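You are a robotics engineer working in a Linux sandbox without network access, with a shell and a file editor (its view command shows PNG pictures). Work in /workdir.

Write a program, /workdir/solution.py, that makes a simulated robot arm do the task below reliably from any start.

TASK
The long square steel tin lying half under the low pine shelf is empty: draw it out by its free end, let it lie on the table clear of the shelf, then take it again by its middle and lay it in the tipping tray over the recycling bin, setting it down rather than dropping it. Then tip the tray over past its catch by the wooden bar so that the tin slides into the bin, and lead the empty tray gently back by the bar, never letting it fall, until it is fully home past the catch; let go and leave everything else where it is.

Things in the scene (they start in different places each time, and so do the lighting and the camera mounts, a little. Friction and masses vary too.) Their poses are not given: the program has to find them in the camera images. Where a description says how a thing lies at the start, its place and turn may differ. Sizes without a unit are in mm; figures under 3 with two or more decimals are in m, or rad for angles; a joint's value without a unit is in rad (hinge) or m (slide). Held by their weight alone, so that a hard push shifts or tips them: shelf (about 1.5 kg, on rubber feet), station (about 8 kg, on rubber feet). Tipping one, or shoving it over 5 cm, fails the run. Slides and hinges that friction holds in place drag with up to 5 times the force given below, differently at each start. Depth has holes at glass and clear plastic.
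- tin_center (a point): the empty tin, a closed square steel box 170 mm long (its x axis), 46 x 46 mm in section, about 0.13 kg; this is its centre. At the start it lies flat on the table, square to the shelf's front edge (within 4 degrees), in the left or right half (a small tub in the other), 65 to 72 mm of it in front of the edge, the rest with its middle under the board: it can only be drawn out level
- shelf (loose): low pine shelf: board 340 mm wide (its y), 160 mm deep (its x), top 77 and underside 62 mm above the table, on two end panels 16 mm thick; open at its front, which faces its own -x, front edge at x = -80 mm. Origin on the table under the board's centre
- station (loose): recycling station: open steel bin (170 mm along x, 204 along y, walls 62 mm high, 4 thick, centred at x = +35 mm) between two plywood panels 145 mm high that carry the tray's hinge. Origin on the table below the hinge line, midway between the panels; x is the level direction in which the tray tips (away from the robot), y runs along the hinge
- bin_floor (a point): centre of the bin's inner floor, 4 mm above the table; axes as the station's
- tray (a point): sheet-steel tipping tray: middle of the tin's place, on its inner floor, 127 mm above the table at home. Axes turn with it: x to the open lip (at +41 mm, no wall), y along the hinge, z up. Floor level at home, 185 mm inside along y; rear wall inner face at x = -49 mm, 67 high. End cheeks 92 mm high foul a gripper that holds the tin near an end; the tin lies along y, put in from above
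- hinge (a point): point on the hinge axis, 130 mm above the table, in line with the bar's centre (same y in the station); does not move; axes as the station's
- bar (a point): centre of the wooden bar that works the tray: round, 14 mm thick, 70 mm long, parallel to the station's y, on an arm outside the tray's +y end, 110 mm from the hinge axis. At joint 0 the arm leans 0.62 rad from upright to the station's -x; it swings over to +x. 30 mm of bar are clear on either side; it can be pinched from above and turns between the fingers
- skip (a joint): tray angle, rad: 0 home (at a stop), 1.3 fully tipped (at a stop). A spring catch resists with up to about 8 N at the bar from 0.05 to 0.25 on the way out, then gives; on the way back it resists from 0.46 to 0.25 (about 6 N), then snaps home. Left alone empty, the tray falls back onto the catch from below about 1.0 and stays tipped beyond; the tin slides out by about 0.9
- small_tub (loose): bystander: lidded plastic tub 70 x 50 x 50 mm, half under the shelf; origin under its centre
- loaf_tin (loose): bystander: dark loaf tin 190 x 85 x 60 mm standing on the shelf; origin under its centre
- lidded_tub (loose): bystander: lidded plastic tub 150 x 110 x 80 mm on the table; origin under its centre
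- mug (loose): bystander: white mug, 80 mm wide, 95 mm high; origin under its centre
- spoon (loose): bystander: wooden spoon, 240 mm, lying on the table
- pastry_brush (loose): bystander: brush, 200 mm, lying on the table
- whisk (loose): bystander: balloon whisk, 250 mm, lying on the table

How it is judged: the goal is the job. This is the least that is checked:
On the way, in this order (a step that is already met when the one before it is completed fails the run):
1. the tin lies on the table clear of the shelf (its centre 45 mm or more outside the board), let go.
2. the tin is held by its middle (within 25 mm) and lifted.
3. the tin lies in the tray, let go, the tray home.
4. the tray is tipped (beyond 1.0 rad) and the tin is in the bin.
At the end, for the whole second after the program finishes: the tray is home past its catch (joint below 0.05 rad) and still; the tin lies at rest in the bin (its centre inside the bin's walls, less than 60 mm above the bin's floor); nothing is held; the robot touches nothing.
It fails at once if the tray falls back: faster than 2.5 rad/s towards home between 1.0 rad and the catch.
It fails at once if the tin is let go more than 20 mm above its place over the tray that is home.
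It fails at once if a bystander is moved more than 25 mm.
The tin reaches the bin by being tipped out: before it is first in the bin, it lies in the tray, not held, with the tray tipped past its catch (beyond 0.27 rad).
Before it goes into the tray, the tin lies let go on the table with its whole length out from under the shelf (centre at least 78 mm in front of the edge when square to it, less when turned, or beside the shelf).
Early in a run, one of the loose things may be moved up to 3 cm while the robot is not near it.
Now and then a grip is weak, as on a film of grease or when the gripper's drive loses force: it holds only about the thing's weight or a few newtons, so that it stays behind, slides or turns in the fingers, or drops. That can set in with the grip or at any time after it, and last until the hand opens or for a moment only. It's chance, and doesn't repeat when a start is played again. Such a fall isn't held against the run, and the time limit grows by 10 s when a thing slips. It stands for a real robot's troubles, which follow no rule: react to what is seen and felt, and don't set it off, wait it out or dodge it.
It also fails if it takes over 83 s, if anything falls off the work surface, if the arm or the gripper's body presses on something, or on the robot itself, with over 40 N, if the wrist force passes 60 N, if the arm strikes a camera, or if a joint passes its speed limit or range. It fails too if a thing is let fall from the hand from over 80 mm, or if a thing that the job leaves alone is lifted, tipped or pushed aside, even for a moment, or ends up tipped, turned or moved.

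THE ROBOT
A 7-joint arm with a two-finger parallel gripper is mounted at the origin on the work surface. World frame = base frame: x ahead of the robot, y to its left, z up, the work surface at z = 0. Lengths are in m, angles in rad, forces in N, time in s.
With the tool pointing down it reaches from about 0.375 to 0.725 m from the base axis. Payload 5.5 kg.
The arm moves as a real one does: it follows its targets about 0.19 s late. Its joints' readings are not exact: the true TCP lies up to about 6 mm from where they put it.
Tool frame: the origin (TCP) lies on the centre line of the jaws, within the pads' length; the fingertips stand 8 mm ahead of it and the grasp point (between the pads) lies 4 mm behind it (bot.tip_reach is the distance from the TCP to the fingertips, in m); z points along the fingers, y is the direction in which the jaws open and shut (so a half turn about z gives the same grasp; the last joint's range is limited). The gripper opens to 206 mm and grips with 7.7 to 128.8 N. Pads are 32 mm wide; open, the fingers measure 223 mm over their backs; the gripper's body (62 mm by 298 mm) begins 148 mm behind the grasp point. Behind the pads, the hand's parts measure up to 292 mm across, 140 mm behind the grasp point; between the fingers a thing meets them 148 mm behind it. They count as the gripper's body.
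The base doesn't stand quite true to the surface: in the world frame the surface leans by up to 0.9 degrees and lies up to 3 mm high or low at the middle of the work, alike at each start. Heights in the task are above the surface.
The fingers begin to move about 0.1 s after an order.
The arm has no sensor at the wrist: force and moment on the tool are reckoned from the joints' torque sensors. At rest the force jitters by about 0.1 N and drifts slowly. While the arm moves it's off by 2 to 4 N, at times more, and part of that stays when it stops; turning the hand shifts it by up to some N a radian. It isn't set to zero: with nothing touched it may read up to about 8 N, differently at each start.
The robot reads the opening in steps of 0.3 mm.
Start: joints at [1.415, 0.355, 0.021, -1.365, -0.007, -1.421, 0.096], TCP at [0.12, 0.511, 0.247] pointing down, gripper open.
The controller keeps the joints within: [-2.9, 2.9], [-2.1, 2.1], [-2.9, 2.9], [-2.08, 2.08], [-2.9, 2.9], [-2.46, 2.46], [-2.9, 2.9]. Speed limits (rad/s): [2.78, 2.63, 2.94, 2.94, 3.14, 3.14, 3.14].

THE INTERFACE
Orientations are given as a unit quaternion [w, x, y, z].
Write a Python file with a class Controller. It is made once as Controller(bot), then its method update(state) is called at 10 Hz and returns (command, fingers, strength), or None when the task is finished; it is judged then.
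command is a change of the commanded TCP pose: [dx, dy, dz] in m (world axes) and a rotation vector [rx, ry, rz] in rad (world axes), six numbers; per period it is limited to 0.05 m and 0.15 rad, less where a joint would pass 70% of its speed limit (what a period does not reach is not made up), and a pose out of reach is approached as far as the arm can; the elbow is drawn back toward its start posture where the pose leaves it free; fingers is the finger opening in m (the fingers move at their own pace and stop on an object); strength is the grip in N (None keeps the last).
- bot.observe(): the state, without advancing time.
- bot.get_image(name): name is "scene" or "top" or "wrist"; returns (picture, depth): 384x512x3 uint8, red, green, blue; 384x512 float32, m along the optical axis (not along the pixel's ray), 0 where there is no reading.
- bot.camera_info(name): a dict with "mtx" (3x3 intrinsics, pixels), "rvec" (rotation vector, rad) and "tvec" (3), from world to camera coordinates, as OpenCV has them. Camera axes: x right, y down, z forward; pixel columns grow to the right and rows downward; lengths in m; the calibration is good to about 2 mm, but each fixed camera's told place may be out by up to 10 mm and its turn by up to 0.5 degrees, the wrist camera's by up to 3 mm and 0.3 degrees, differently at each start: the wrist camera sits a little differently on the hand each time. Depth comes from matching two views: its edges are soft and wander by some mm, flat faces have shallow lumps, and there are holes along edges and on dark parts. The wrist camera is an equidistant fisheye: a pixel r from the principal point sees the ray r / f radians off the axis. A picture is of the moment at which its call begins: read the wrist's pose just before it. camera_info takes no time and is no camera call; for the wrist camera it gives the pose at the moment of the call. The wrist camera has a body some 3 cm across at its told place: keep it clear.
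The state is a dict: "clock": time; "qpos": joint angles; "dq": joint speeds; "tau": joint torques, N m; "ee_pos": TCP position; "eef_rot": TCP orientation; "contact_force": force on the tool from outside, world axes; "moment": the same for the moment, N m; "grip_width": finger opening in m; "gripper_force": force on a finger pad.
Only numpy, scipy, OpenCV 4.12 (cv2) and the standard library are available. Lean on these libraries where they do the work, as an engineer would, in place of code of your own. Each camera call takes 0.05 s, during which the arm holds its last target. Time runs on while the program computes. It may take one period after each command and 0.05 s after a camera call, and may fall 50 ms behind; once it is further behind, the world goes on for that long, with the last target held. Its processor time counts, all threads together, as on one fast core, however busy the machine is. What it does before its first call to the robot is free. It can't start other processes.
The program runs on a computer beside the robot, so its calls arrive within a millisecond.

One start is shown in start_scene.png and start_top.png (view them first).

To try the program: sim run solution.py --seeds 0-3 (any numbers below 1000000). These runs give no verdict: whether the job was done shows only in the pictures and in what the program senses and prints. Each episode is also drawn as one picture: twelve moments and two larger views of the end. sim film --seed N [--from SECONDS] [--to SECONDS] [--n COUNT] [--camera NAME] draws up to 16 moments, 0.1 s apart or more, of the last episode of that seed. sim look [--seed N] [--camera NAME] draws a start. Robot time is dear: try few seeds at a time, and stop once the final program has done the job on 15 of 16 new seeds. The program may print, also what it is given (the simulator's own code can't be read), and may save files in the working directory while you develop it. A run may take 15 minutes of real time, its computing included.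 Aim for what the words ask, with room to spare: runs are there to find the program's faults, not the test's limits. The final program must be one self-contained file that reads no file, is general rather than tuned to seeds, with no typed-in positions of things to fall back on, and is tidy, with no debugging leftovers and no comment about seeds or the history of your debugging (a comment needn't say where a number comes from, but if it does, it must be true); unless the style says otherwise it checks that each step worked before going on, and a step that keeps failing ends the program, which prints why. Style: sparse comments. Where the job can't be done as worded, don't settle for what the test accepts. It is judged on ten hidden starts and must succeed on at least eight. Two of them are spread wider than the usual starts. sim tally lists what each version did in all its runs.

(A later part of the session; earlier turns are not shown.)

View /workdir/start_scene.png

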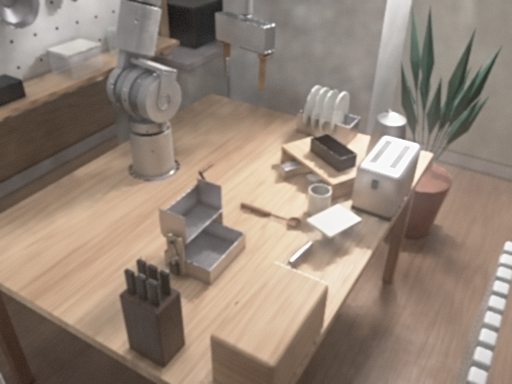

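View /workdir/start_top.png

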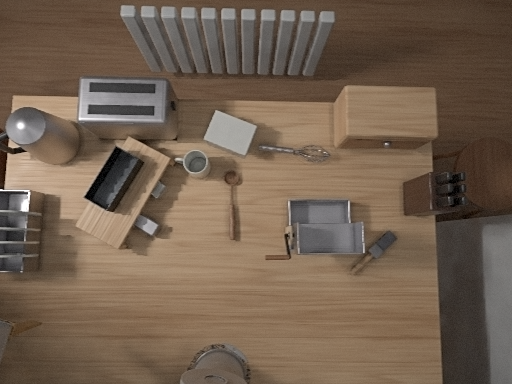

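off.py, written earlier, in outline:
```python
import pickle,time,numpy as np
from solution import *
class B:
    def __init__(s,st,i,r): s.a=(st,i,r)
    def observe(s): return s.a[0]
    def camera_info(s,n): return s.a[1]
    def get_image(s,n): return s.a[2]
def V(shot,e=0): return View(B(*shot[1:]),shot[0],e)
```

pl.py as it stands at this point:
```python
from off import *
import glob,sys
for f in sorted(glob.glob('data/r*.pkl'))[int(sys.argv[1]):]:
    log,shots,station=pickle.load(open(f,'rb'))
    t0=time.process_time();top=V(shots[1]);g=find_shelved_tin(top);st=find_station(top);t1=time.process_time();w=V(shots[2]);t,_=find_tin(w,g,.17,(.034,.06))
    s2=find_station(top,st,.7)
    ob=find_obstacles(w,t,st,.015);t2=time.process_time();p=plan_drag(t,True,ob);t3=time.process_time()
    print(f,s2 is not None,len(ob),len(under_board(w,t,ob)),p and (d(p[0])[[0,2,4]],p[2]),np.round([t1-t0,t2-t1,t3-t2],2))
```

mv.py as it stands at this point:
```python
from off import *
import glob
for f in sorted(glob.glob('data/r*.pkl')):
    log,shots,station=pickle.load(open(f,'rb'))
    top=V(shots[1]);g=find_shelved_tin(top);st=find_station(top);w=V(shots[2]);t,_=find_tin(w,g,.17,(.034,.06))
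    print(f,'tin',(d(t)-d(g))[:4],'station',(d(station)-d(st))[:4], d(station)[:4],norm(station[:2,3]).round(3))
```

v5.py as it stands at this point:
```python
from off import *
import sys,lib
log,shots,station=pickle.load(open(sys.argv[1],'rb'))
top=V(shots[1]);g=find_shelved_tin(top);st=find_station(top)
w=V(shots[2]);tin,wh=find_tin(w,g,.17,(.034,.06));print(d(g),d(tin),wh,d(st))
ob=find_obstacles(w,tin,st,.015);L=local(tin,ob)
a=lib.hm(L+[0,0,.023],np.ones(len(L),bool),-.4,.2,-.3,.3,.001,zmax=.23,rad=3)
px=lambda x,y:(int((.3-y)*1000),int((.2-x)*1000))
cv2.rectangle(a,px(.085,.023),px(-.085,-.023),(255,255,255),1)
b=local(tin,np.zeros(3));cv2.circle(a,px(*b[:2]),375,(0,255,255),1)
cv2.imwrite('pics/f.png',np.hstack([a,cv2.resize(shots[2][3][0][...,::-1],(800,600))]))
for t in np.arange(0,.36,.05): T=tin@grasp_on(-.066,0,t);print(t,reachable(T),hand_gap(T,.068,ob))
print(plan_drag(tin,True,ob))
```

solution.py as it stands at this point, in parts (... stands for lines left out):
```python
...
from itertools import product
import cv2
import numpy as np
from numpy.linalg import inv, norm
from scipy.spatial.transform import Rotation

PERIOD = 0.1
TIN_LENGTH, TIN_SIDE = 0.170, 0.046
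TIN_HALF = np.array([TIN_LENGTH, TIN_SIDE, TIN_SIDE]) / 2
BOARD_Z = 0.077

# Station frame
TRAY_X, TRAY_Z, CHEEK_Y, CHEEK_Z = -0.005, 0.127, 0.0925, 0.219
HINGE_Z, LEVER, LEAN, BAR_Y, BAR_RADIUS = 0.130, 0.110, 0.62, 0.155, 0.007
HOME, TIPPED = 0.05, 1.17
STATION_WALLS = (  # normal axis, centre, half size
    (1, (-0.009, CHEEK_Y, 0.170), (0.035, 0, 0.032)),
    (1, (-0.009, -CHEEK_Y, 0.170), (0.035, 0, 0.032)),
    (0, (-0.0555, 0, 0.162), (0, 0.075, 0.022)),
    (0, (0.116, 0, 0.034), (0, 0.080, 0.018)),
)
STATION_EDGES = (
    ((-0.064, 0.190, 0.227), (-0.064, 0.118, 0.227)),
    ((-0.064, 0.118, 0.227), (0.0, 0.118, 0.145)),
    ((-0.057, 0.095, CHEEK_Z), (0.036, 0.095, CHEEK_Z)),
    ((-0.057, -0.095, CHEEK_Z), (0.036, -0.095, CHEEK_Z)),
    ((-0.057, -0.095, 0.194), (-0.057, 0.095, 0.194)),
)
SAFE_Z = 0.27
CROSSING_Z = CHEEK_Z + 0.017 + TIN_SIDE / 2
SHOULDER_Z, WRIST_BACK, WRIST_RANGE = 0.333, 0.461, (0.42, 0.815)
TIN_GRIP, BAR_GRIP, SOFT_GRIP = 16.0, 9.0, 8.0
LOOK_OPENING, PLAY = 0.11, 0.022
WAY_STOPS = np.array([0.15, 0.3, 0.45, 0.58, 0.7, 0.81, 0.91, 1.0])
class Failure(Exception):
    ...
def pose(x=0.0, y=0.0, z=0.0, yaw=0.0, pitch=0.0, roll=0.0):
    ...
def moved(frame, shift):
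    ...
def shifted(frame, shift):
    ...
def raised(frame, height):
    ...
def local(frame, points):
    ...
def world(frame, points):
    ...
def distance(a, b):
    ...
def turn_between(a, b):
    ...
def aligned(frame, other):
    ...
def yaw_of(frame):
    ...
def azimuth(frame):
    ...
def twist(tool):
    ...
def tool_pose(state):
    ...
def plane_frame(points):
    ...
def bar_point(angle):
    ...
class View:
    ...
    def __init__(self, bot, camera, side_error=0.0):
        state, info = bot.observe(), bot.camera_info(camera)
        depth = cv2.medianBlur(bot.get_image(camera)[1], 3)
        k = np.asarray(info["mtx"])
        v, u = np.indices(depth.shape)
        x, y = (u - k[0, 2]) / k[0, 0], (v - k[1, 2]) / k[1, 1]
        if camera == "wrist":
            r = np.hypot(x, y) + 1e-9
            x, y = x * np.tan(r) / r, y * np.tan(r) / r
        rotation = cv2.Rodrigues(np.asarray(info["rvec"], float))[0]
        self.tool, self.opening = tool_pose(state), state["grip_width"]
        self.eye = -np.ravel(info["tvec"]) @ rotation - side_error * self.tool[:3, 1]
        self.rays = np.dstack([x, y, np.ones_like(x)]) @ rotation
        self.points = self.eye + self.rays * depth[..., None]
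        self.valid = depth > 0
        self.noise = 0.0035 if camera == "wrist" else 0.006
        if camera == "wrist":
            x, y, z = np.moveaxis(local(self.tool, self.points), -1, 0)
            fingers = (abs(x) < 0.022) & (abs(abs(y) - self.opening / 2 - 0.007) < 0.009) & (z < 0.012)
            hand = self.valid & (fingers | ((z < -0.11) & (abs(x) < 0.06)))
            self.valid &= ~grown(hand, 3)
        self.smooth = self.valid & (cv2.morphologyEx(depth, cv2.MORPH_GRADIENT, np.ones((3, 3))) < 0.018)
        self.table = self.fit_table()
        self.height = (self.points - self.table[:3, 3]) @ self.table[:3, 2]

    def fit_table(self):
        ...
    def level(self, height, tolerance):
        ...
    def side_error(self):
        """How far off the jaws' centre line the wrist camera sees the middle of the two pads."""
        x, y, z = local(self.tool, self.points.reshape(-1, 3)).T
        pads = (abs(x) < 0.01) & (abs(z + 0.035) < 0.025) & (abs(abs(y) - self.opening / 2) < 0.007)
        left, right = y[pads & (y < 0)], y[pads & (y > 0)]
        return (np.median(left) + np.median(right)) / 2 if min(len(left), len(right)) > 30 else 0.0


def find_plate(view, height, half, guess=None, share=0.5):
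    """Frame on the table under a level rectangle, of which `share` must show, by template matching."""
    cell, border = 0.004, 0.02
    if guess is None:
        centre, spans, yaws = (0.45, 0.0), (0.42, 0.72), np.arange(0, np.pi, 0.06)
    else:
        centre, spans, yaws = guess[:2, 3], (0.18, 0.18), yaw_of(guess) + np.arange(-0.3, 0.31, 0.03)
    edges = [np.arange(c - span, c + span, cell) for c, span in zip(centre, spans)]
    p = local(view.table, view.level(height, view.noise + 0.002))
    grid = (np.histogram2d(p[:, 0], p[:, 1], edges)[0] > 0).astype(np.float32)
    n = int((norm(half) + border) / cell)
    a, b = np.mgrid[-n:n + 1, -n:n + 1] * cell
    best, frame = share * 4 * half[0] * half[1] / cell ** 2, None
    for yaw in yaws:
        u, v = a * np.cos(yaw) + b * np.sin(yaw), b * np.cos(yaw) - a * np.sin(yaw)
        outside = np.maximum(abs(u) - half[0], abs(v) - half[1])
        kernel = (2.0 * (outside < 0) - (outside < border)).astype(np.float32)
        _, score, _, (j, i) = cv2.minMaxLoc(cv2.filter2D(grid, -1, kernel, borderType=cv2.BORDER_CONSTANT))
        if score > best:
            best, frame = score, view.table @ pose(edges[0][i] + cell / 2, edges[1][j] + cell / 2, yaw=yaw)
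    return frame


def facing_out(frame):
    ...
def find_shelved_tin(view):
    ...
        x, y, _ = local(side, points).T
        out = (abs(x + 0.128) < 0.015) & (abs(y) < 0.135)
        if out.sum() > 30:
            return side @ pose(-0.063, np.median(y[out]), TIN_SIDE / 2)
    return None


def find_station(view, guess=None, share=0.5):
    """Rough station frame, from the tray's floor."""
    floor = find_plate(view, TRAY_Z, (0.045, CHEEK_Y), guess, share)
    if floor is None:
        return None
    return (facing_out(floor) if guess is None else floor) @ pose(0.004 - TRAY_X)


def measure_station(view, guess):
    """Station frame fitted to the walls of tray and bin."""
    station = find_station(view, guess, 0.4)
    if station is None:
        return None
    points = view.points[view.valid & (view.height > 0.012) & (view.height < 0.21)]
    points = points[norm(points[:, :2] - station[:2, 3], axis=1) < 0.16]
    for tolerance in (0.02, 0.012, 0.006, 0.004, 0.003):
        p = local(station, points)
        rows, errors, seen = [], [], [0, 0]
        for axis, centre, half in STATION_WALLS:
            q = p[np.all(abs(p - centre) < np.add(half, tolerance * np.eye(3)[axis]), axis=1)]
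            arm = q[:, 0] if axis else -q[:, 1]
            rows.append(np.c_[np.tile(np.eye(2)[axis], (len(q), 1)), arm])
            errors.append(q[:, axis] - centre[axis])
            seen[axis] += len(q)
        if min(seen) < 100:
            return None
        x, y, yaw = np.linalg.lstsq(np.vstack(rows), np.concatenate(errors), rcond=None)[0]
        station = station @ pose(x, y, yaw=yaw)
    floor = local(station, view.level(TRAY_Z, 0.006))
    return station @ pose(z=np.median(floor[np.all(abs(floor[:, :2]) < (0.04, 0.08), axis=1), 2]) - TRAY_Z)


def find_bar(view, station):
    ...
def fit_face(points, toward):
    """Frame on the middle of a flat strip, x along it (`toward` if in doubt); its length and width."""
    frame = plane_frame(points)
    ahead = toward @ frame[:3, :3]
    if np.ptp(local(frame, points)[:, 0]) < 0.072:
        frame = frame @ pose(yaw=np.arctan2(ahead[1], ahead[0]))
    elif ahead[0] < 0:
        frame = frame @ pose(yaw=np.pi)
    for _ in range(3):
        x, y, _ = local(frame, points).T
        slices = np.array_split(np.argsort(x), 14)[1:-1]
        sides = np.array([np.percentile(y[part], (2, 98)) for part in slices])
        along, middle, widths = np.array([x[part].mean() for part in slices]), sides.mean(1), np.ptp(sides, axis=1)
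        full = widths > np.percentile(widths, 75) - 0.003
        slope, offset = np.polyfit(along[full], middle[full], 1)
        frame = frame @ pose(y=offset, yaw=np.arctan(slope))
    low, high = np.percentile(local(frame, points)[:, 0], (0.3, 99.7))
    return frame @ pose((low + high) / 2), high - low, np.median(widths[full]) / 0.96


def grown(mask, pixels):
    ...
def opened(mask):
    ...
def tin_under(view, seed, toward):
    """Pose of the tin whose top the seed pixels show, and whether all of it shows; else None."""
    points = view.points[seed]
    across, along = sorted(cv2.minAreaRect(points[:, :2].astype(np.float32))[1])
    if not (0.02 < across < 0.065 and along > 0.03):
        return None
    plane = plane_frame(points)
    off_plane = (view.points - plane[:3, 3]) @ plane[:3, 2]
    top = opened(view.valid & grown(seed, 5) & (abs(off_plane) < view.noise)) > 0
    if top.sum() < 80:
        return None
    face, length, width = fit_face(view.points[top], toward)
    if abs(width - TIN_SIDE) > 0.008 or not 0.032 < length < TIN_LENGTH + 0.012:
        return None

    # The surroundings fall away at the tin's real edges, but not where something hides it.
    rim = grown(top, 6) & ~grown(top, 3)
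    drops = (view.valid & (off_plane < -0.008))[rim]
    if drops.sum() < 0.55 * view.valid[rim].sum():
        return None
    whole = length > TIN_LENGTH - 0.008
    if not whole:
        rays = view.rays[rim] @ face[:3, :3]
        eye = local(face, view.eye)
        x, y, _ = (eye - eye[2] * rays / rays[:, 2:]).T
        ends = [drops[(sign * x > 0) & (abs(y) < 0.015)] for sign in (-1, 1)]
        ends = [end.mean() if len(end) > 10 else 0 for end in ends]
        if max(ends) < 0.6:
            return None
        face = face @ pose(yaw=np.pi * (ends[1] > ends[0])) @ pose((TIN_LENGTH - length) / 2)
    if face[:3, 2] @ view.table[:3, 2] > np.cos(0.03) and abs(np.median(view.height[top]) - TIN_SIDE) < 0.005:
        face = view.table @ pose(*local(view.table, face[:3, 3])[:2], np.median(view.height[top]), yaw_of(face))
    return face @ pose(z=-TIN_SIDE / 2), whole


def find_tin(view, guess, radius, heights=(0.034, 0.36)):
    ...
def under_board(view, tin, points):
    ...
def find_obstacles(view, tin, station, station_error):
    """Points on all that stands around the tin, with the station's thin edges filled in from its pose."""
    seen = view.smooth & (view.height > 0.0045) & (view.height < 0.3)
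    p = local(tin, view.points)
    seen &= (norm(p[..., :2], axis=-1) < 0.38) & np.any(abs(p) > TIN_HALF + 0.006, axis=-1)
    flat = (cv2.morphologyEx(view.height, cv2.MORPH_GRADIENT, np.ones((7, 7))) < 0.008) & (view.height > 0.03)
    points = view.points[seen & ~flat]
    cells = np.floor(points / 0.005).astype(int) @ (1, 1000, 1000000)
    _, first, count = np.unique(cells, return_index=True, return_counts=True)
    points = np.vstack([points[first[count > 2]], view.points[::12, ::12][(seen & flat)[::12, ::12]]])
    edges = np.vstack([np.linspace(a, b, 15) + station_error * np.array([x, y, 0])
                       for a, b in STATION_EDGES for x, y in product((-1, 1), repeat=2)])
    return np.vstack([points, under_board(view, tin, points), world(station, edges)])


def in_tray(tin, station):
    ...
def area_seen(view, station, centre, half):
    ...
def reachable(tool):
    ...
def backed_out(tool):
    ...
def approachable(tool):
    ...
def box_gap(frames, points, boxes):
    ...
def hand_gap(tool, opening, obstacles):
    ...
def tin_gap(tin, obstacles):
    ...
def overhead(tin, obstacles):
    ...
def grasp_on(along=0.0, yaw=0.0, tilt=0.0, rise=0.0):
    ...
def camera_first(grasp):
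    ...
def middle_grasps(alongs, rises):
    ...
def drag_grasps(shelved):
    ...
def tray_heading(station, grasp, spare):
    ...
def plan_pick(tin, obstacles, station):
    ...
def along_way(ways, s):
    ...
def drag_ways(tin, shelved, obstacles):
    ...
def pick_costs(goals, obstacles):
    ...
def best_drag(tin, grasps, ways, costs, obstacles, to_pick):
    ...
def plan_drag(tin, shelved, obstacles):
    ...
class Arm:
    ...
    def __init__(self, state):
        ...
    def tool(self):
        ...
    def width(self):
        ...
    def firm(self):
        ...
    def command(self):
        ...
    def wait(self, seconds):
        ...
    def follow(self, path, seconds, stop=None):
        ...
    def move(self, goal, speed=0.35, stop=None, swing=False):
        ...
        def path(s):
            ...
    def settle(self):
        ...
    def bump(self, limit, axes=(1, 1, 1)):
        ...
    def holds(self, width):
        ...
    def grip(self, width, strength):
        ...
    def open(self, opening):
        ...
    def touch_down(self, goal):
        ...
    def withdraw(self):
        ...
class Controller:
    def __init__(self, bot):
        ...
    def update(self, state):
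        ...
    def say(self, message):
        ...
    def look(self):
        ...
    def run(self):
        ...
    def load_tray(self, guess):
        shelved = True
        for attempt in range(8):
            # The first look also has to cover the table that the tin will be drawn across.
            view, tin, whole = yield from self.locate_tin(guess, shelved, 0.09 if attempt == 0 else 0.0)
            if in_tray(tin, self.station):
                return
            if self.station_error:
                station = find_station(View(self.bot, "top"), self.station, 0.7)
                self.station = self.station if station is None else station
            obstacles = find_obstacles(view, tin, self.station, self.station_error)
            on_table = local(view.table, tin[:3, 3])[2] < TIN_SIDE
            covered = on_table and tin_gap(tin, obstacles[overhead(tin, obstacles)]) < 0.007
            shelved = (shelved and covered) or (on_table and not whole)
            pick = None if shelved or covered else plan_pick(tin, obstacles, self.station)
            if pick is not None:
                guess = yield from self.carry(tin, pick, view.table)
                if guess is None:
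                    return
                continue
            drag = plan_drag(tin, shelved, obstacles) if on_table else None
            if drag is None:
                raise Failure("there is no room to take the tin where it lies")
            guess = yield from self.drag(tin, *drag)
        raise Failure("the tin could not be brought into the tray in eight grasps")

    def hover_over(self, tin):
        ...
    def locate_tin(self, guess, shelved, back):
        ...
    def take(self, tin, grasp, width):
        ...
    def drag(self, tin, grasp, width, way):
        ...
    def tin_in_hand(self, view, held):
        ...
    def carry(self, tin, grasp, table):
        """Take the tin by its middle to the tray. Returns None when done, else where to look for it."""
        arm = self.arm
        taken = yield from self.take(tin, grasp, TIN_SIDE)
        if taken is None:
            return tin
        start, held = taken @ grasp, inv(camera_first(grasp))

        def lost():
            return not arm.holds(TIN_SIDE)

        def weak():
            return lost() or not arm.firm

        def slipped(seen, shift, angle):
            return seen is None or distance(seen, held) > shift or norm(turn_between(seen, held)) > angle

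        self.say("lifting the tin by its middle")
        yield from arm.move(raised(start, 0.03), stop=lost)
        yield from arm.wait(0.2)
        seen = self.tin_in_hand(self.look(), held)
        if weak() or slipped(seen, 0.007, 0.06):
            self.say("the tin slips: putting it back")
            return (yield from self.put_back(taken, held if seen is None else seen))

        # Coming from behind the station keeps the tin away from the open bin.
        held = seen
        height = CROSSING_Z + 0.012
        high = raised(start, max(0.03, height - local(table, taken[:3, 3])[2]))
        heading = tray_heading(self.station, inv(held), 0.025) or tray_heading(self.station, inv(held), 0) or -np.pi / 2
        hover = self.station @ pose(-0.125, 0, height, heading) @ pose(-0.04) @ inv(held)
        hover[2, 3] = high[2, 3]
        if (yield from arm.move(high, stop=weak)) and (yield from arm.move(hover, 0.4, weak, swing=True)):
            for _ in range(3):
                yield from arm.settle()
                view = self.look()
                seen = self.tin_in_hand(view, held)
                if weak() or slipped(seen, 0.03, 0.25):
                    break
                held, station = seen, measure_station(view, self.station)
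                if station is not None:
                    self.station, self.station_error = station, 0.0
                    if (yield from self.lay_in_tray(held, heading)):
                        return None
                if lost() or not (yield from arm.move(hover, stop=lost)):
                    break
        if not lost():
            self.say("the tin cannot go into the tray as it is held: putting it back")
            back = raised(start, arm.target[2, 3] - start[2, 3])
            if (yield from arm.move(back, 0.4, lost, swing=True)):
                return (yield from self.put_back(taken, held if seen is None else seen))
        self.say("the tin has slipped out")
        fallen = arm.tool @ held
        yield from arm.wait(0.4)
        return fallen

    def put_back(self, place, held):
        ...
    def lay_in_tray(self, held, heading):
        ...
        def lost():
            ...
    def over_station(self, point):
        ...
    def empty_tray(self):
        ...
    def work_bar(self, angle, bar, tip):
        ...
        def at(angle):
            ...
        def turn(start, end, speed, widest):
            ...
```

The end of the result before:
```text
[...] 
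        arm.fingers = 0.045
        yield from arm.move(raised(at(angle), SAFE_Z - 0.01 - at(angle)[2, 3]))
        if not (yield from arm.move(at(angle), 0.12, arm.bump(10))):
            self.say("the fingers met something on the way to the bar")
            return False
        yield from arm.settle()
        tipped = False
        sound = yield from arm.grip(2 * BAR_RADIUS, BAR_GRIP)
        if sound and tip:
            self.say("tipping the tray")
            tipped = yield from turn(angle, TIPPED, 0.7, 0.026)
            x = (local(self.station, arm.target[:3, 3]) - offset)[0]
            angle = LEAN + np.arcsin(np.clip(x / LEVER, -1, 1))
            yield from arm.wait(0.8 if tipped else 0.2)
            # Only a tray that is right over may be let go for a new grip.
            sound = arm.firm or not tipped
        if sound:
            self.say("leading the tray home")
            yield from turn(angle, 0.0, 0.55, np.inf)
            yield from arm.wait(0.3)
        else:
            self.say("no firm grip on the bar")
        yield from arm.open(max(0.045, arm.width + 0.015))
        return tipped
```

```bash
cd /workdir; cat > v7.py <<'E'
from off import *
import solution as S,glob
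log,shots,station=pickle.load(open('data/r1686372_29233.pkl','rb'))
top=V(shots[1]);g=find_shelved_tin(top);st=find_station(top);w=V(shots[2]);t,_=find_tin(w,g,.17,(.034,.06));s2=find_station(V(shots[3]),st,.7);print(d(t),d(st),d(s2),d(station))
for s in (st,s2):
  for e in (.015,.007):
    p=plan_drag(t,True,find_obstacles(w,t,s,e));print(d(p[0]),p[2])
ff=S.fit_face;rec=[]
def f2(*a):
    r=ff(*a);rec.append(r);return r
S.fit_face=f2
for f in sorted(glob.glob('data/r*.pkl'))[-12:]:
    log,shots,station=pickle.load(open(f,'rb'));o=[]
    tops=[s for s in shots if s[0]=='top'];tin0=find_shelved_tin(V(tops[0]));st=find_station(V(tops[0]))
    for sh in shots[2:]:
        if sh[0]!='wrist':continue
        v=V(sh);rec.clear();t,wh=find_tin(v,v.tool@pose(roll=np.pi),.25)
        if t is not None:
            r=min(rec,key=lambda r:distance(r[0],t));o.append(f'{r[1]*1000:.0f}x{r[2]*1000:.0f}')
        else:o.append('-')
    s2=find_station(V(tops[min(2,len(tops)-1)]),st,.7)
    print(' '.join(o),None if s2 is None else (d(station)-d(s2))[[0,1,3]],(d(find_tin(V(shots[2]),tin0,.17,(.034,.06))[0])-d(tin0))[:2])
E
python3 v7.py; sed -i 's/st=find_station(top)$/st=find_station(V(shots[3]),find_station(top))/' v5.py; python3 v5.py data/r1686372_29233.pkl >/dev/null
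```

View /workdir/pics/f.png

```text
[ 0.6235  0.2655  0.0252  0.9047 -0.0031 -0.0136] [ 0.621  -0.1982  0.0071 -0.0216 -0.0044 -0.0025] [ 0.616  -0.2247  0.0073 -0.0516 -0.0046 -0.0026] [ 0.6083 -0.2361  0.0054 -0.057  -0.0021 -0.0171]
[-0.066   0.     -0.0037  0.      0.15    3.1416] [-0.088 -0.045  0.     1.   ]
[-0.066   0.     -0.0037  0.      0.15    3.1416] [-0.088 -0.045  0.     1.   ]
[-0.066   0.     -0.0037  0.      0.15    3.1416] [-0.088 -0.045  0.     1.   ]
[-0.066   0.     -0.0037  0.      0.15    3.1416] [-0.088 -0.045  0.     1.   ]
67x43 61x44 164x43 162x44 123x44 123x45 122x44 135x43 165x43 [0.0317 0.0074 0.0715] [0.0161 0.0035]
66x41 59x43 165x42 160x44 121x44 121x43 120x43 - 166x45 [ 0.007  -0.0021  0.0072] [0.0099 0.0041]
66x41 50x43 165x42 163x44 117x43 164x42 164x43 151x44 109x44 109x44 111x50 137x43 166x46 [ 0.0012 -0.0023 -0.0842] [0.0058 0.0063]
62x42 50x43 76x43 62x43 163x43 161x44 121x44 121x44 121x44 136x43 163x43 [-0.0065 -0.0101  0.0195] [-0.0009 -0.0008]
69x43 52x43 101x43 78x43 165x43 163x43 164x42 164x44 165x43 164x43 167x43 165x44 165x43 165x44 113x44 113x44 - - 165x43 [ 0.0037 -0.0096 -0.0079] [0.0095 0.0011]
69x42 61x43 164x42 165x44 121x43 121x44 119x43 - 165x43 [0.0039 0.0122 0.0433] [ 0.0054 -0.0023]
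65x45 50x42 163x42 153x43 116x44 116x44 115x44 136x43 166x42 [ 0.0122 -0.0063  0.0636] [0.013  0.0068]
68x43 61x44 71x42 64x43 165x43 154x43 117x43 118x44 117x43 134x43 164x43 [-0.0024 -0.0048  0.0309] [-0.002   0.0011]
72x42 59x42 165x43 163x43 120x43 163x43 165x42 164x43 163x43 120x43 120x44 120x43 - 165x43 [0.014  0.0057 0.0124] [0.0196 0.0002]
69x43 62x42 163x42 161x44 121x44 165x43 162x43 118x44 119x44 117x44 133x43 165x43 [ 0.0054 -0.0047  0.006 ] [ 0.0045 -0.0027]
72x43 63x43 164x43 158x43 121x44 121x44 165x43 135x43 164x43 [ 0.0049 -0.0121 -0.0041] [ 0.0023 -0.0042]
65x41 58x43 164x43 163x44 118x43 119x44 118x44 135x43 164x42 165x43 [-0.0076 -0.0115 -0.0054] [ 0.0026 -0.0042]
```

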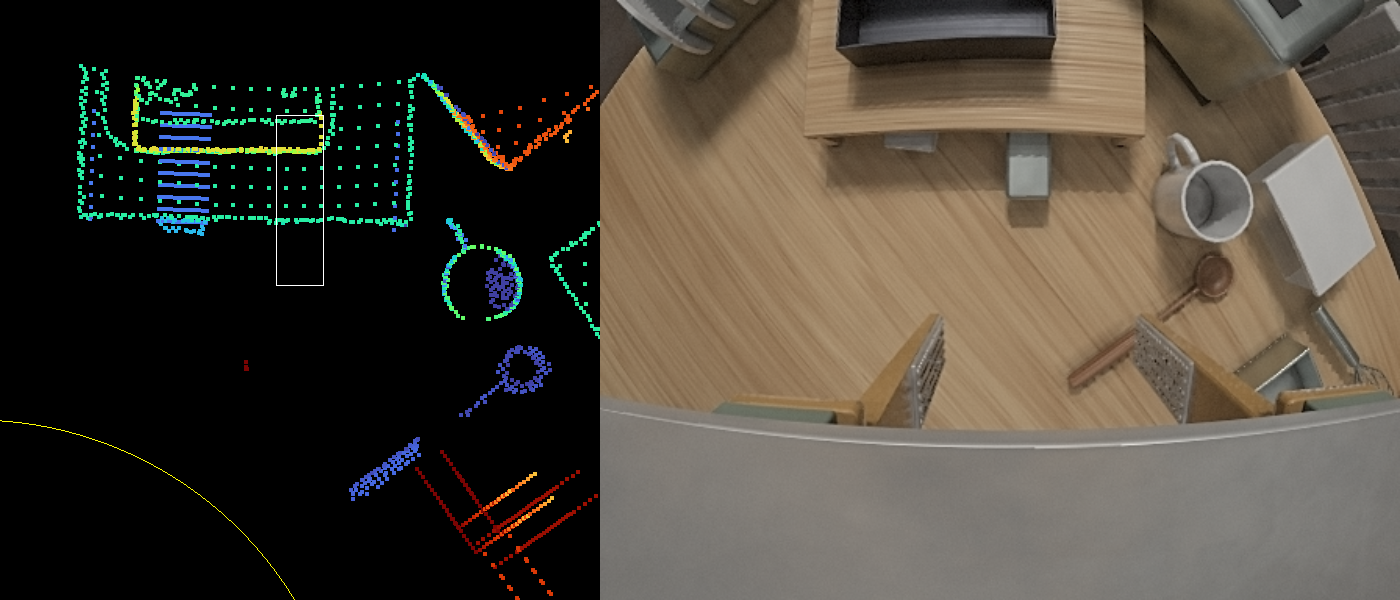

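```bash
cd /workdir; python3 - <<'E'
s=open('solution.py').read()
def rep(a,b,n=1):
    global s
    assert s.count(a)==n,(a,s.count(a)); s=s.replace(a,b)
rep("    return frame @ pose((low + high) / 2), high - low, np.median(widths[full]) / 0.96\n",
    "    return frame @ pose((low + high) / 2), high - low + 2 * SOFT_EDGE, np.median(widths[full]) + 2 * SOFT_EDGE\n")
rep("BOARD_Z = 0.077\n","BOARD_Z = 0.077\nSOFT_EDGE = 0.0023  # lost at each edge of a flat face in the depth picture\n")
rep("not 0.032 < length < TIN_LENGTH + 0.012","not 0.037 < length < TIN_LENGTH + 0.015")
rep("whole = length > TIN_LENGTH - 0.008","whole = length > TIN_LENGTH - 0.011")
rep('''    flat = (cv2.morphologyEx(view.height''','''    seen &= np.any(abs(local(view.tool, view.points)) > (0.045, 0.11, 0.035), axis=-1)
    flat = (cv2.morphologyEx(view.height''')
rep('''        shelved = True
        for attempt in range(8):''','''        shelved, cramped = True, 0
        for attempt in range(8):''')
rep("self.station, self.station_error)\n","self.station, self.station_error / (1 + cramped))\n")
rep('''            if drag is None:
                raise Failure("there is no room to take the tin where it lies")
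            guess = yield from self.drag(tin, *drag)
''','''            if drag is not None:
                guess = yield from self.drag(tin, *drag)
                continue
            guess, cramped = tin, cramped + 1
            if cramped == 3:
                raise Failure("there is no room to take the tin where it lies")
''')
rep("in eight grasps","in eight tries")
open('solution.py','w').write(s)
E
cat > v8.py <<'E'
from off import *
import glob
for f in sorted(glob.glob('data/r*.pkl'))[-11:]:
    log,shots,station=pickle.load(open(f,'rb'))
    tops=[s for s in shots if s[0]=='top'];st=find_station(V(tops[0]))
    for t in tops[1:3]:
        v=V(t);a=find_station(v,st,.7);b=measure_station(v,st)
        E=lambda s:None if s is None else np.r_[(world(s,np.array([-.064,.19,.22]))-world(station,np.array([-.064,.19,.22])))[:2],yaw_of(s)-yaw_of(station)]
        print(E(a),E(b))
E
python3 v8.py;  OMP_NUM_THREADS=1 OPENBLAS_NUM_THREADS=1 python3 pl.py -9
```

```text
[-0.0057  0.0013 -0.0072] [-0.0056  0.0003 -0.004 ]
[-0.0056  0.0013 -0.0072] [-0.0084 -0.0003  0.0109]
[ 0.0007 -0.0043 -0.0058] [-0.0001 -0.0016 -0.0086]
[-0.0165 -0.0045  0.0842] [ 0.0022 -0.0005 -0.0178]
[-0.0063  0.0048  0.0705] [ 0.0074  0.0101 -0.016 ]
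[ 0.0113  0.0082 -0.0195] [ 0.0078  0.0092 -0.014 ]
[-0.004   0.0039  0.0079] None
[-0.004   0.0079  0.0079] [-0.0076  0.0064  0.0139]
[ 0.021  -0.0103  0.0167] [0.0188 0.0005 0.0017]
[ 0.0043 -0.0107 -0.0433] [-0.0023  0.0032 -0.0085]
[ 0.0102 -0.0168 -0.0636] [-0.0036 -0.0188 -0.0024]
[ 0.0022  0.0073 -0.0636] [-0.0069  0.0028 -0.021 ]
[ 0.0132  0.0037 -0.0309] [ 0.0063  0.0112 -0.0161]
[ 0.0092  0.0037 -0.0309] [ 0.0056  0.0113 -0.0126]
[ 0.0017 -0.0352 -0.0124] [-0.0089 -0.0225  0.0208]
[-0.0103 -0.0072 -0.0124] [-0.0176  0.0039  0.0132]
[-0.0043  0.0219 -0.036 ] [-0.0079  0.0223 -0.0174]
[-0.0022  0.0012 -0.006 ] [-0.0024  0.0029 -0.0106]
[-0.0046  0.0086  0.0041] [-0.0037  0.0111 -0.0056]
[-0.0046  0.0086  0.0041] [-0.0024  0.0121 -0.0145]
[0.0058 0.008  0.0054] [ 0.0059  0.0101 -0.0166]
[0.0059 0.008  0.0054] [ 0.0063  0.0106 -0.0163]
data/r1608038_17726.pkl True 1738 140 (array([-0.066, -0.003,  0.2  ]), array([-0.128, -0.03 ,  0.   ,  3.   ])) [0.57 0.12 0.46]
data/r1670574_23218.pkl True 3338 140 (array([-0.076 ,  0.0136,  0.6   ]), array([-0.104,  0.015,  0.6  ,  1.   ])) [0.54 0.12 2.02]
data/r1670581_23228.pkl True 1967 140 (array([-0.066, -0.006,  0.   ]), array([-0.128, -0.015,  0.   ,  3.   ])) [0.51 0.11 0.26]
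data/r1670584_23222.pkl True 2721 140 (array([-0.066, -0.003,  0.2  ]), array([-0.12,  0.06, -0.15,  1.  ])) [0.46 0.1  0.23]
data/r1670585_23223.pkl True 2269 150 (array([-0.066 , -0.0037,  0.15  ]), array([-0.128,  0.   ,  0.   ,  1.   ])) [0.46 0.1  0.19]
data/r1686348_29235.pkl True 1298 130 (array([-0.066 , -0.0037,  0.15  ]), array([-0.12 , -0.015,  0.   ,  3.   ])) [0.47 0.1  0.14]
data/r1686355_29227.pkl True 3021 140 (array([-0.066, -0.006,  0.   ]), array([-0.128,  0.   ,  0.   ,  1.   ])) [0.49 0.11 0.37]
data/r1686366_29229.pkl True 2410 130 (array([-0.066, -0.006,  0.   ]), array([-0.12,  0.  ,  0.  ,  1.  ])) [0.49 0.1  0.13]
data/r1686372_29233.pkl True 2726 150 (array([-0.066 , -0.0052,  0.05  ]), array([-0.128,  0.   ,  0.   ,  3.   ])) [0.46 0.09 0.4 ]
```

```bash
cd /workdir; python3 - <<'E'
s=open('solution.py').read()
def rep(a,b,n=1):
    global s
    assert s.count(a)==n,(a,s.count(a)); s=s.replace(a,b)
def block(a,b,new):
    global s
    i=s.index(a);j=s.index(b);s=s[:i]+new+s[j:]
block("def find_station(","    points = view.points[view.valid & (view.height > 0.012)",'''def find_station(view, guess=None):
    """Station frame: found by the tray's floor, then fitted to the walls of tray and bin."""
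    floor = find_plate(view, TRAY_Z, (0.045, CHEEK_Y), guess)
    if floor is None:
        return None
    station = (facing_out(floor) if guess is None else floor) @ pose(0.004 - TRAY_X)
''')
rep('''        if min(seen) < 100:
            return None
''','''        if min(seen) < (100 if view.camera == "wrist" else 25):
            return None if view.camera == "wrist" else station
''')
rep('''        self.valid = depth > 0
''','''        self.camera, self.valid = camera, depth > 0
''')
rep("def find_plate(view, height, half, guess=None, share=0.5):","def find_plate(view, height, half, guess=None):")
rep("under a level rectangle, of which `share` must show, by template matching","under a level rectangle of the given half size, by template matching")
rep("best, frame = share * 4 * half[0]","best, frame = 0.45 * 4 * half[0]")
rep('View(self.bot, "top"), self.station, 0.7)','View(self.bot, "top"), self.station)')
rep("measure_station(view, self.station)","find_station(view, self.station)")
rep("arm = q[:, 0] if axis else -q[:, 1]","lever = q[:, 0] if axis else -q[:, 1]");rep("(len(q), 1)), arm])","(len(q), 1)), lever])")
rep('''        heading = tray_heading(self.station, inv(held), 0.025) or tray_heading(self.station, inv(held), 0) or -np.pi / 2
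''','''        easy, tight = (tray_heading(self.station, inv(held), spare) for spare in (0.025, 0))
        heading = easy or tight or -np.pi / 2
''')
open('solution.py','w').write(s)
E
cat > v8.py <<'E'
from off import *
import glob
for f in sorted(glob.glob('data/r*.pkl'))[-11:]:
    log,shots,station=pickle.load(open(f,'rb'))
    tops=[s for s in shots if s[0]=='top'];st=find_station(V(tops[0]))
    E=lambda s:None if s is None else np.r_[(world(s,np.array([-.064,.19,.22]))-world(station,np.array([-.064,.19,.22])))[:2],yaw_of(s)-yaw_of(station)].round(3)
    hv=[V(s) for s in shots if s[0]=='wrist' and s[1]['grip_width']<.05 and s[1]['ee_pos'][2]>.24]
    print(E(st),*[E(find_station(V(t),st)) for t in tops[1:3]],[E(find_station(h,st)) for h in hv])
E
python3 v8.py; awk 'length>120' solution.py; sed -n '/^def find_tin/,/^class Controller/p' solution.py
```

```text
[0.007 0.008 0.002] [-0.006  0.    -0.004] [-0.008 -0.     0.011] [array([-0.003, -0.   , -0.   ])]
[-0.017 -0.005 -0.005] [-0.    -0.002 -0.009] [ 0.002 -0.    -0.018] [array([-0.002,  0.   ,  0.   ])]
[-0.01   0.002 -0.019] [ 0.007  0.01  -0.016] [ 0.008  0.009 -0.014] [array([-0.005,  0.001,  0.   ])]
[0.01  0.004 0.005] [-0.01   0.005  0.024] [-0.008  0.006  0.014] [array([-0.002,  0.   ,  0.   ])]
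[ 0.024  0.001 -0.019] [0.019 0.    0.002] [-0.002  0.003 -0.009] [array([-0.005, -0.   ,  0.   ])]
[-0.004 -0.018 -0.003] [-0.004 -0.019 -0.002] [-0.007  0.003 -0.022] [array([-0.003, -0.   ,  0.   ])]
[ 0.003  0.03  -0.008] [ 0.006  0.011 -0.016] [ 0.006  0.011 -0.013] [array([-0.003, -0.   ,  0.   ])]
[-0.009 -0.022  0.013] [-0.009 -0.023  0.021] [-0.018  0.004  0.013] [array([-0.005,  0.001,  0.   ])]
[-0.009  0.022 -0.011] [-0.008  0.022 -0.019] [-0.002  0.003 -0.011] [array([-0.002,  0.   ,  0.   ])]
[0.007 0.001 0.004] [-0.004  0.011 -0.006] [-0.002  0.012 -0.015] [array([-0.004, -0.   ,  0.   ])]
[ 0.012  0.038 -0.013] [ 0.006  0.01  -0.017] [ 0.006  0.011 -0.016] [array([-0.005,  0.   , -0.   ])]
def find_tin(view, guess, radius, heights=(0.034, 0.36)):
    """The tin near the guess and whether all of it shows; if not, its x axis points to the hidden end."""
    blurred = cv2.blur(view.points.astype(np.float32), (3, 3))
    normals = np.cross(cv2.Sobel(blurred, -1, 1, 0, ksize=5), cv2.Sobel(blurred, -1, 0, 1, ksize=5))
    upward = view.smooth & (abs(normals[..., 2]) > 0.72 * norm(normals, axis=-1))
    upward &= (view.height > heights[0]) & (view.height < heights[1])
    upward &= norm(view.points[..., :2] - guess[:2, 3], axis=-1) < radius + 0.2
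    _, labels, stats, _ = cv2.connectedComponentsWithStats(opened(upward), connectivity=4)
    found = [tin_under(view, labels == label, guess[:3, 0])
             for label in np.flatnonzero(stats[1:, cv2.CC_STAT_AREA] > 80) + 1]
    found = [item for item in found if item and norm(item[0][:2, 3] - guess[:2, 3]) < radius]
    return min(found, key=lambda item: (not item[1], distance(item[0], guess)), default=(None, False))


def under_board(view, tin, points):
    """Stand-ins for what a board near the tin hides: its end panels and the rest of things half under it."""
    labels = cv2.connectedComponents(opened(view.valid & (abs(view.height - BOARD_Z) < 0.005)))[1]
    top, labels = view.points[labels > 0], labels[labels > 0]
    over = np.all(abs(local(tin, top)[:, :2]) < TIN_HALF[:2] + 0.01, axis=1)
    if over.sum() < 30:
        return np.empty((0, 3))
    top = top[labels == np.bincount(labels[over]).argmax()]
    centre, size, angle = cv2.minAreaRect(top[:, :2].astype(np.float32))
    shelf = aligned(pose(*centre, tin[2, 3], np.radians(angle) + np.pi / 2 * (size[0] > size[1])), tin)
    front, side = -min(size) / 2, max(size) / 2 - 0.018
    x, y, z = local(shelf, points).T
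    sticking_out = (abs(x - front + 0.01) < 0.02) & (abs(y) < side) & (abs(z - 0.022) < 0.012)
    lanes = np.r_[np.unique(np.round(y[sticking_out] / 0.004)) * 0.004, -side, side]
    return world(shelf, np.array(list(product(front + np.arange(0, 0.12, 0.012), lanes, [0]))))


def find_obstacles(view, tin, station, station_error):
    """Points on all that stands around the tin, with the station's thin edges filled in from its pose."""
    seen = view.smooth & (view.height > 0.0045) & (view.height < 0.3)
    p = local(tin, view.points)
    seen &= (norm(p[..., :2], axis=-1) < 0.38) & np.any(abs(p) > TIN_HALF + 0.006, axis=-1)
    seen &= np.any(abs(local(view.tool, view.points)) > (0.045, 0.11, 0.035), axis=-1)
    flat = (cv2.morphologyEx(view.height, cv2.MORPH_GRADIENT, np.ones((7, 7))) < 0.008) & (view.height > 0.03)
    points = view.points[seen & ~flat]
    cells = np.floor(points / 0.005).astype(int) @ (1, 1000, 1000000)
    _, first, count = np.unique(cells, return_index=True, return_counts=True)
    points = np.vstack([points[first[count > 2]], view.points[::12, ::12][(seen & flat)[::12, ::12]]])
    edges = np.vstack([np.linspace(a, b, 15) + station_error * np.array([x, y, 0])
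                       for a, b in STATION_EDGES for x, y in product((-1, 1), repeat=2)])
    return np.vstack([points, under_board(view, tin, points), world(station, edges)])


def in_tray(tin, station):
    offset = local(station, tin[:3, 3]) - (TRAY_X, 0, TRAY_Z + TIN_SIDE / 2)
    return np.all(abs(offset) < (0.035, 0.015, 0.006)) and abs(tin[:3, 0] @ station[:3, 1]) > 0.95


def area_seen(view, station, centre, half):
    p = local(station, view.points[view.smooth & (abs(view.height - centre[2]) < half[2] + 0.005)])
    p = p[np.all(abs(p - centre) < half, axis=1)]
    return len(np.unique(np.floor(p[:, :2] / 0.004), axis=0)) * 0.004 ** 2


# ------------------------------------------------------------------ planning

def reachable(tool):
    """Whether the arm can take the pose (or each of a stack) with the hand clear of its own base."""
    place, jaws, fingers = tool[..., :3, 3], tool[..., :3, 1], tool[..., :3, 2]
    stretch = norm(place - WRIST_BACK * fingers - (0, 0, SHOULDER_Z), axis=-1)
    body = np.minimum(*(norm((place - 0.2 * fingers + end * jaws)[..., :2], axis=-1) for end in (-0.15, 0.15)))
    return (stretch > WRIST_RANGE[0]) & (stretch < WRIST_RANGE[1]) & (abs(twist(tool)) < 2.55) & (body > 0.18)


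def backed_out(tool):
    """The pose (or each of a stack) drawn back along the fingers to the travelling height."""
    tool = tool.copy()
    tool[..., :3, 3] += tool[..., :3, 2] * np.maximum(SAFE_Z - tool[..., 2, 3:], 0) / tool[..., 2, 2:3]
    return tool


def approachable(tool):
    return reachable(tool) & reachable(backed_out(tool))


def box_gap(frames, points, boxes):
    """Least distance from the points to boxes (centre, half size) in a frame, or in each of a stack."""
    axes = np.swapaxes(frames[..., :3, :3], -1, -2).astype(np.float32)
    p = axes @ points.T.astype(np.float32) - axes @ frames[..., :3, 3:].astype(np.float32)
    squares = [sum(np.maximum(abs(p[..., i, :] - float(centre[i])) - float(half[i]), 0) ** 2 for i in range(len(half)))
               for centre, half in boxes]
    return np.sqrt(np.min([square.min(-1, initial=1) for square in squares], axis=0))


def hand_gap(tool, opening, obstacles):
    """Clearance of fingers, body and wrist, swept in along the fingers."""
    parts = ((0.0, 0.016, opening / 2 + 0.012, 0.008), (0.0, 0.031, 0.149, -0.137), (0.013, 0.083, 0.07, -0.228))
    return box_gap(tool, obstacles, [((x, 0, front - 1), (half_x, half_y, 1)) for x, half_x, half_y, front in parts])


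def tin_gap(tin, obstacles):
    return box_gap(tin, obstacles, [((0, 0), TIN_HALF[:2])])


def overhead(tin, obstacles):
    return local(tin, obstacles)[:, 2] > TIN_SIDE / 2 + 0.014


def grasp_on(along=0.0, yaw=0.0, tilt=0.0, rise=0.0):
    """Tool pose in the tin's frame, the fingertips 9 mm above its underside."""
    z = 0.009 + rise + 0.008 * np.cos(tilt) + 0.016 * abs(np.sin(tilt)) - TIN_SIDE / 2
    return pose(along, 0, z, yaw, tilt, np.pi)


def camera_first(grasp):
    """The same grasp in the tin's frame whose x axis points to the camera's side of the hand."""
    return grasp if grasp[0, 0] > 0 else pose(yaw=np.pi) @ grasp


def middle_grasps(alongs, rises):
    """Costs and grasps on the tin's middle, the plainest first."""
    tilts = (0, 0.06, -0.06, 0.12, -0.12, 0.2, -0.2, 0.3, -0.3)
    return sorted(((abs(tilt) + 5 * abs(along) + 10 * rise + 0.001 * yaw, grasp_on(along, yaw, tilt, rise))
                   for tilt, along, rise, yaw in product(tilts, alongs, rises, (0, np.pi))),
                  key=lambda item: item[0])


def drag_grasps(shelved):
    """Costs, grasps and widths held for dragging the tin, the plainest first."""
    end = TIN_LENGTH / 2 - 0.019
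    if shelved:
        holds = [(0, -end, 0, TIN_SIDE), (0.5, -end - 0.01, 0, TIN_SIDE)]
        tilts = (-0.1, 0, 0.05, 0.1, 0.15, 0.2, 0.25, 0.3, 0.35, 0.4, 0.5, 0.6, 0.7)
    else:
        holds = [(0, along, yaw, TIN_SIDE) for along in (0, -end, end) for yaw in (0, np.pi)]
        holds += [(0.1, 0, yaw, TIN_LENGTH) for yaw in (-np.pi / 2, np.pi / 2)]
        tilts = 0.15 * np.arange(-4, 5)
    return sorted(((cost + abs(tilt) + 25 * rise, grasp_on(along, yaw, tilt, rise), width)
                   for (cost, along, yaw, width), tilt, rise in product(holds, tilts, (0, 0.012))),
                  key=lambda item: item[0])


def tray_heading(station, grasp, spare):
    """Which way round the tin, so held, can be brought over the tray with reach to spare; else None."""
    for yaw in (-np.pi / 2, np.pi / 2):
        if reachable(station @ pose(TRAY_X + spare, 0, CROSSING_Z, yaw) @ grasp):
            return yaw
    return None


def plan_pick(tin, obstacles, station):
    """A grasp on the tin's middle, if possible with room around it and the tray in easy reach; else None."""
    options = []
    for cost, grasp in middle_grasps((0, 0.012, -0.012), (0, 0.013)):
        gap = hand_gap(tin @ grasp, TIN_SIDE + PLAY, obstacles) if approachable(tin @ grasp) else 0
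        if gap > 0.004:
            far = sum(tray_heading(station, camera_first(grasp), spare) is None for spare in (0.005, 0.025))
            options.append((cost + 0.3 * far - 40 * min(gap, 0.012), grasp))
    return min(options, key=lambda item: item[0])[1] if options else None


def along_way(ways, s):
    """Tin poses, relative to its start, at share s of ways (x, y, yaw, lateness of the swerve)."""
    x, y, yaw, lateness = np.moveaxis(ways, -1, 0)
    swerve = s ** lateness
    frames = np.tile(np.eye(4), swerve.shape + (1, 1))
    frames[..., 0, 0] = frames[..., 1, 1] = np.cos(yaw * swerve)
    frames[..., 1, 0] = np.sin(yaw * swerve)
    frames[..., 0, 1] = -frames[..., 1, 0]
    frames[..., 0, 3], frames[..., 1, 3] = x * s, y * swerve
    return frames


def drag_ways(tin, shelved, obstacles):
    """Ways along which the tin touches nothing, their costs, and whether they end in the open; best first."""
    if shelved:
        grid = product(-0.008 * np.arange(2, 20), 0.015 * np.arange(-6, 7), 0.15 * np.arange(-4, 5), (1, 3))
    else:
        grid = product(0.025 * np.arange(-7, 8), 0.025 * np.arange(-7, 8), 0.3 * np.arange(-2, 3), (1,))
    ways = np.array(list(grid))
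    near = obstacles[norm(obstacles[:, :2] - tin[:2, 3], axis=1) < 0.33]
    above, beside = near[overhead(tin, near)], near[~overhead(tin, near)]
    side_room, least = np.ones(len(ways)), min(0.006, tin_gap(tin, beside))
    for s in WAY_STOPS[::-1]:
        side_room = np.minimum(side_room, tin_gap(tin @ along_way(ways, s), beside))
        ways, side_room = ways[side_room >= least], side_room[side_room >= least]
    head_room = tin_gap(tin @ along_way(ways, 1.0), above)
    x, y, yaw, lateness = abs(ways.T)
    costs = 0.04 * x + (0.06 - 0.004 * lateness) * y + 0.012 * yaw
    costs += 0.044 - np.minimum(head_room, 0.022) - np.minimum(side_room, 0.022)
    order = np.argsort(costs)
    return ways[order], costs[order], head_room[order] > 0.011


def pick_costs(goals, obstacles):
    costs = np.full(len(goals), np.inf)
    for cost, grasp in middle_grasps((0,), (0,)):
        left = np.flatnonzero(np.isinf(costs) & approachable(goals @ grasp))
        costs[left[hand_gap(goals[left] @ grasp, TIN_SIDE + PLAY, obstacles) > 0.009]] = cost
    return costs


def best_drag(tin, grasps, ways, costs, obstacles, to_pick):
    """Branch and bound over ways and grasps for the cheapest pair that the hand has room for."""
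    best, plan = np.inf, None
    for first in range(0, len(ways), 50):
        if costs[first] > best:
            break
        some, cost = ways[first:first + 50], costs[first:first + 50]
        stops = tin @ along_way(some[:, None], WAY_STOPS)
        if to_pick:
            cost = cost + 0.05 * pick_costs(stops[:, -1], obstacles)
        for grasp_cost, grasp, width, start_gap in grasps:
            tools, total = stops @ grasp, cost + 0.02 * grasp_cost
            left = np.flatnonzero((total < best) & reachable(tools).all(1) & approachable(tools[:, -1]))
            gap = np.minimum(start_gap, hand_gap(tools[left, -1], width + PLAY, obstacles))
            left, gap = left[gap > 0.004], gap[gap > 0.004]
            if len(left):
                gap = np.minimum(gap, hand_gap(tools[left, :-1], width, obstacles).min(1))
                totals = np.where(gap > 0.004, total[left] + 3 * np.maximum(0.012 - gap, 0), np.inf)
                if totals.min() < best:
                    best, plan = totals.min(), (grasp, width, some[left[totals.argmin()]])
    return plan


def plan_drag(tin, shelved, obstacles):
    """Grasp, width held and way to where the tin can be picked up, or failing that further out; else None."""
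    grasps = [(cost, grasp, width, hand_gap(tin @ grasp, width + PLAY, obstacles))
              for cost, grasp, width in drag_grasps(shelved) if approachable(tin @ grasp)]
    grasps = [grasp for grasp in grasps if grasp[3] > 0.004]
    ways, costs, clear = drag_ways(tin, shelved, obstacles)
    plan = best_drag(tin, grasps, ways[clear], costs[clear], obstacles, True)
    if plan is None and shelved:
        costs = costs + 0.4 * ways[:, 0]
        order = np.argsort(costs)
        plan = best_drag(tin, grasps, ways[order], costs[order], obstacles, False)
    return plan


# -------------------------------------------------------------------- motion

class Arm:
    """Motion primitives: generators that yield once per control period."""

    def __init__(self, state):
        self.state = state
        self.sent = self.target = tool_pose(state)
        self.fingers, self.strength = state["grip_width"], TIN_GRIP

    @property
    def tool(self):
        return tool_pose(self.state)

    @property
    def width(self):
        return self.state["grip_width"]

    @property
    def firm(self):
        return self.state["gripper_force"] > self.strength / 2

    def command(self):
        step = np.r_[self.target[:3, 3] - self.sent[:3, 3], turn_between(self.sent, self.target)]
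        self.sent = self.target
        return step, self.fingers, self.strength

    def wait(self, seconds):
        for _ in range(round(seconds / PERIOD)):
            yield

    def follow(self, path, seconds, stop=None):
        """Track path(0..1) with a smooth start and end; False if `stop` cut it short."""
        steps = max(2, int(np.ceil(seconds / PERIOD)))
        for s in np.arange(1, steps + 1) / steps:
            self.target = path(s * s * (3 - 2 * s))
            yield
            if stop and stop():
                self.target = self.tool
                return False
        return True

    def move(self, goal, speed=0.35, stop=None, swing=False):
        """Go straight to the goal, or with `swing` round the base, never winding up the last joint."""
        start = self.target
        sweep = azimuth(goal) - azimuth(start)
        turn = sweep + twist(goal) - twist(start)
        lean = turn_between(start, pose(yaw=-turn) @ goal)
        sweep *= swing
        shift = (pose(yaw=-sweep) @ goal)[:3, 3] - start[:3, 3]

        def path(s):
            frame = pose(yaw=s * sweep) @ moved(start, s * shift)
            frame[:3, :3] = Rotation.from_rotvec([0, 0, s * turn]).as_matrix() @ \
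                Rotation.from_rotvec(s * lean).as_matrix() @ start[:3, :3]
            return frame

        length = np.hypot(norm(shift), sweep * norm(goal[:2, 3]))
        angle = np.hypot(turn, norm(lean))
        seconds = max(1.5 * length / speed, 1.5 * angle / 1.35, np.sqrt(6 * length / 1.2), np.sqrt(6 * angle / 4))
        return (yield from self.follow(path, seconds, stop))

    def settle(self):
        """Come to rest in free space and make up for any motion that the controller left out."""
        yield from self.wait(0.3)
        for _ in range(5):
            if abs(self.state["dq"]).max() < 0.02:
                break
            yield
        goal = self.target
        if distance(goal, self.tool) > 0.005 or norm(turn_between(goal, self.tool)) > 0.02:
            self.sent = self.target = self.tool
            yield from self.move(goal, 0.15)
            yield from self.wait(0.4)

    def bump(self, limit, axes=(1, 1, 1)):
        """A test for the force having changed by more than `limit` from what it is now."""
        zero = self.state["contact_force"].copy()
        return lambda: norm((self.state["contact_force"] - zero) * axes) > limit

    def holds(self, width):
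        return abs(self.width - width) < 0.005

    def grip(self, width, strength):
        self.fingers, self.strength = 0.0, strength
        yield from self.wait(0.3)
        for _ in range(10):
            before = self.width
            yield
            if abs(self.width - before) < 0.0005:
                break
        return self.holds(width) and self.firm

    def open(self, opening):
        self.fingers = opening
        for _ in range(12):
            yield
            if abs(self.width - opening) < 0.002:
                break

    def touch_down(self, goal):
        """Creep down until the load is felt to rest. The arm is stiff, so a soft grip limits the push."""
        self.strength = SOFT_GRIP
        touched = self.bump(3.5, (0, 0, 1))
        for _ in range(20):
            if touched() or self.tool[2, 3] < goal[2, 3] - 0.003:
                break
            self.target = raised(self.target, -0.001)
            yield
        self.target = raised(self.target, self.tool[2, 3] - self.target[2, 3] + 0.0003)
        yield

    def withdraw(self):
        if self.target[2, 3] < SAFE_Z - 0.005:
            yield from self.move(backed_out(self.target))


# ---------------------------------------------------------------------- task

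class Controller:
```

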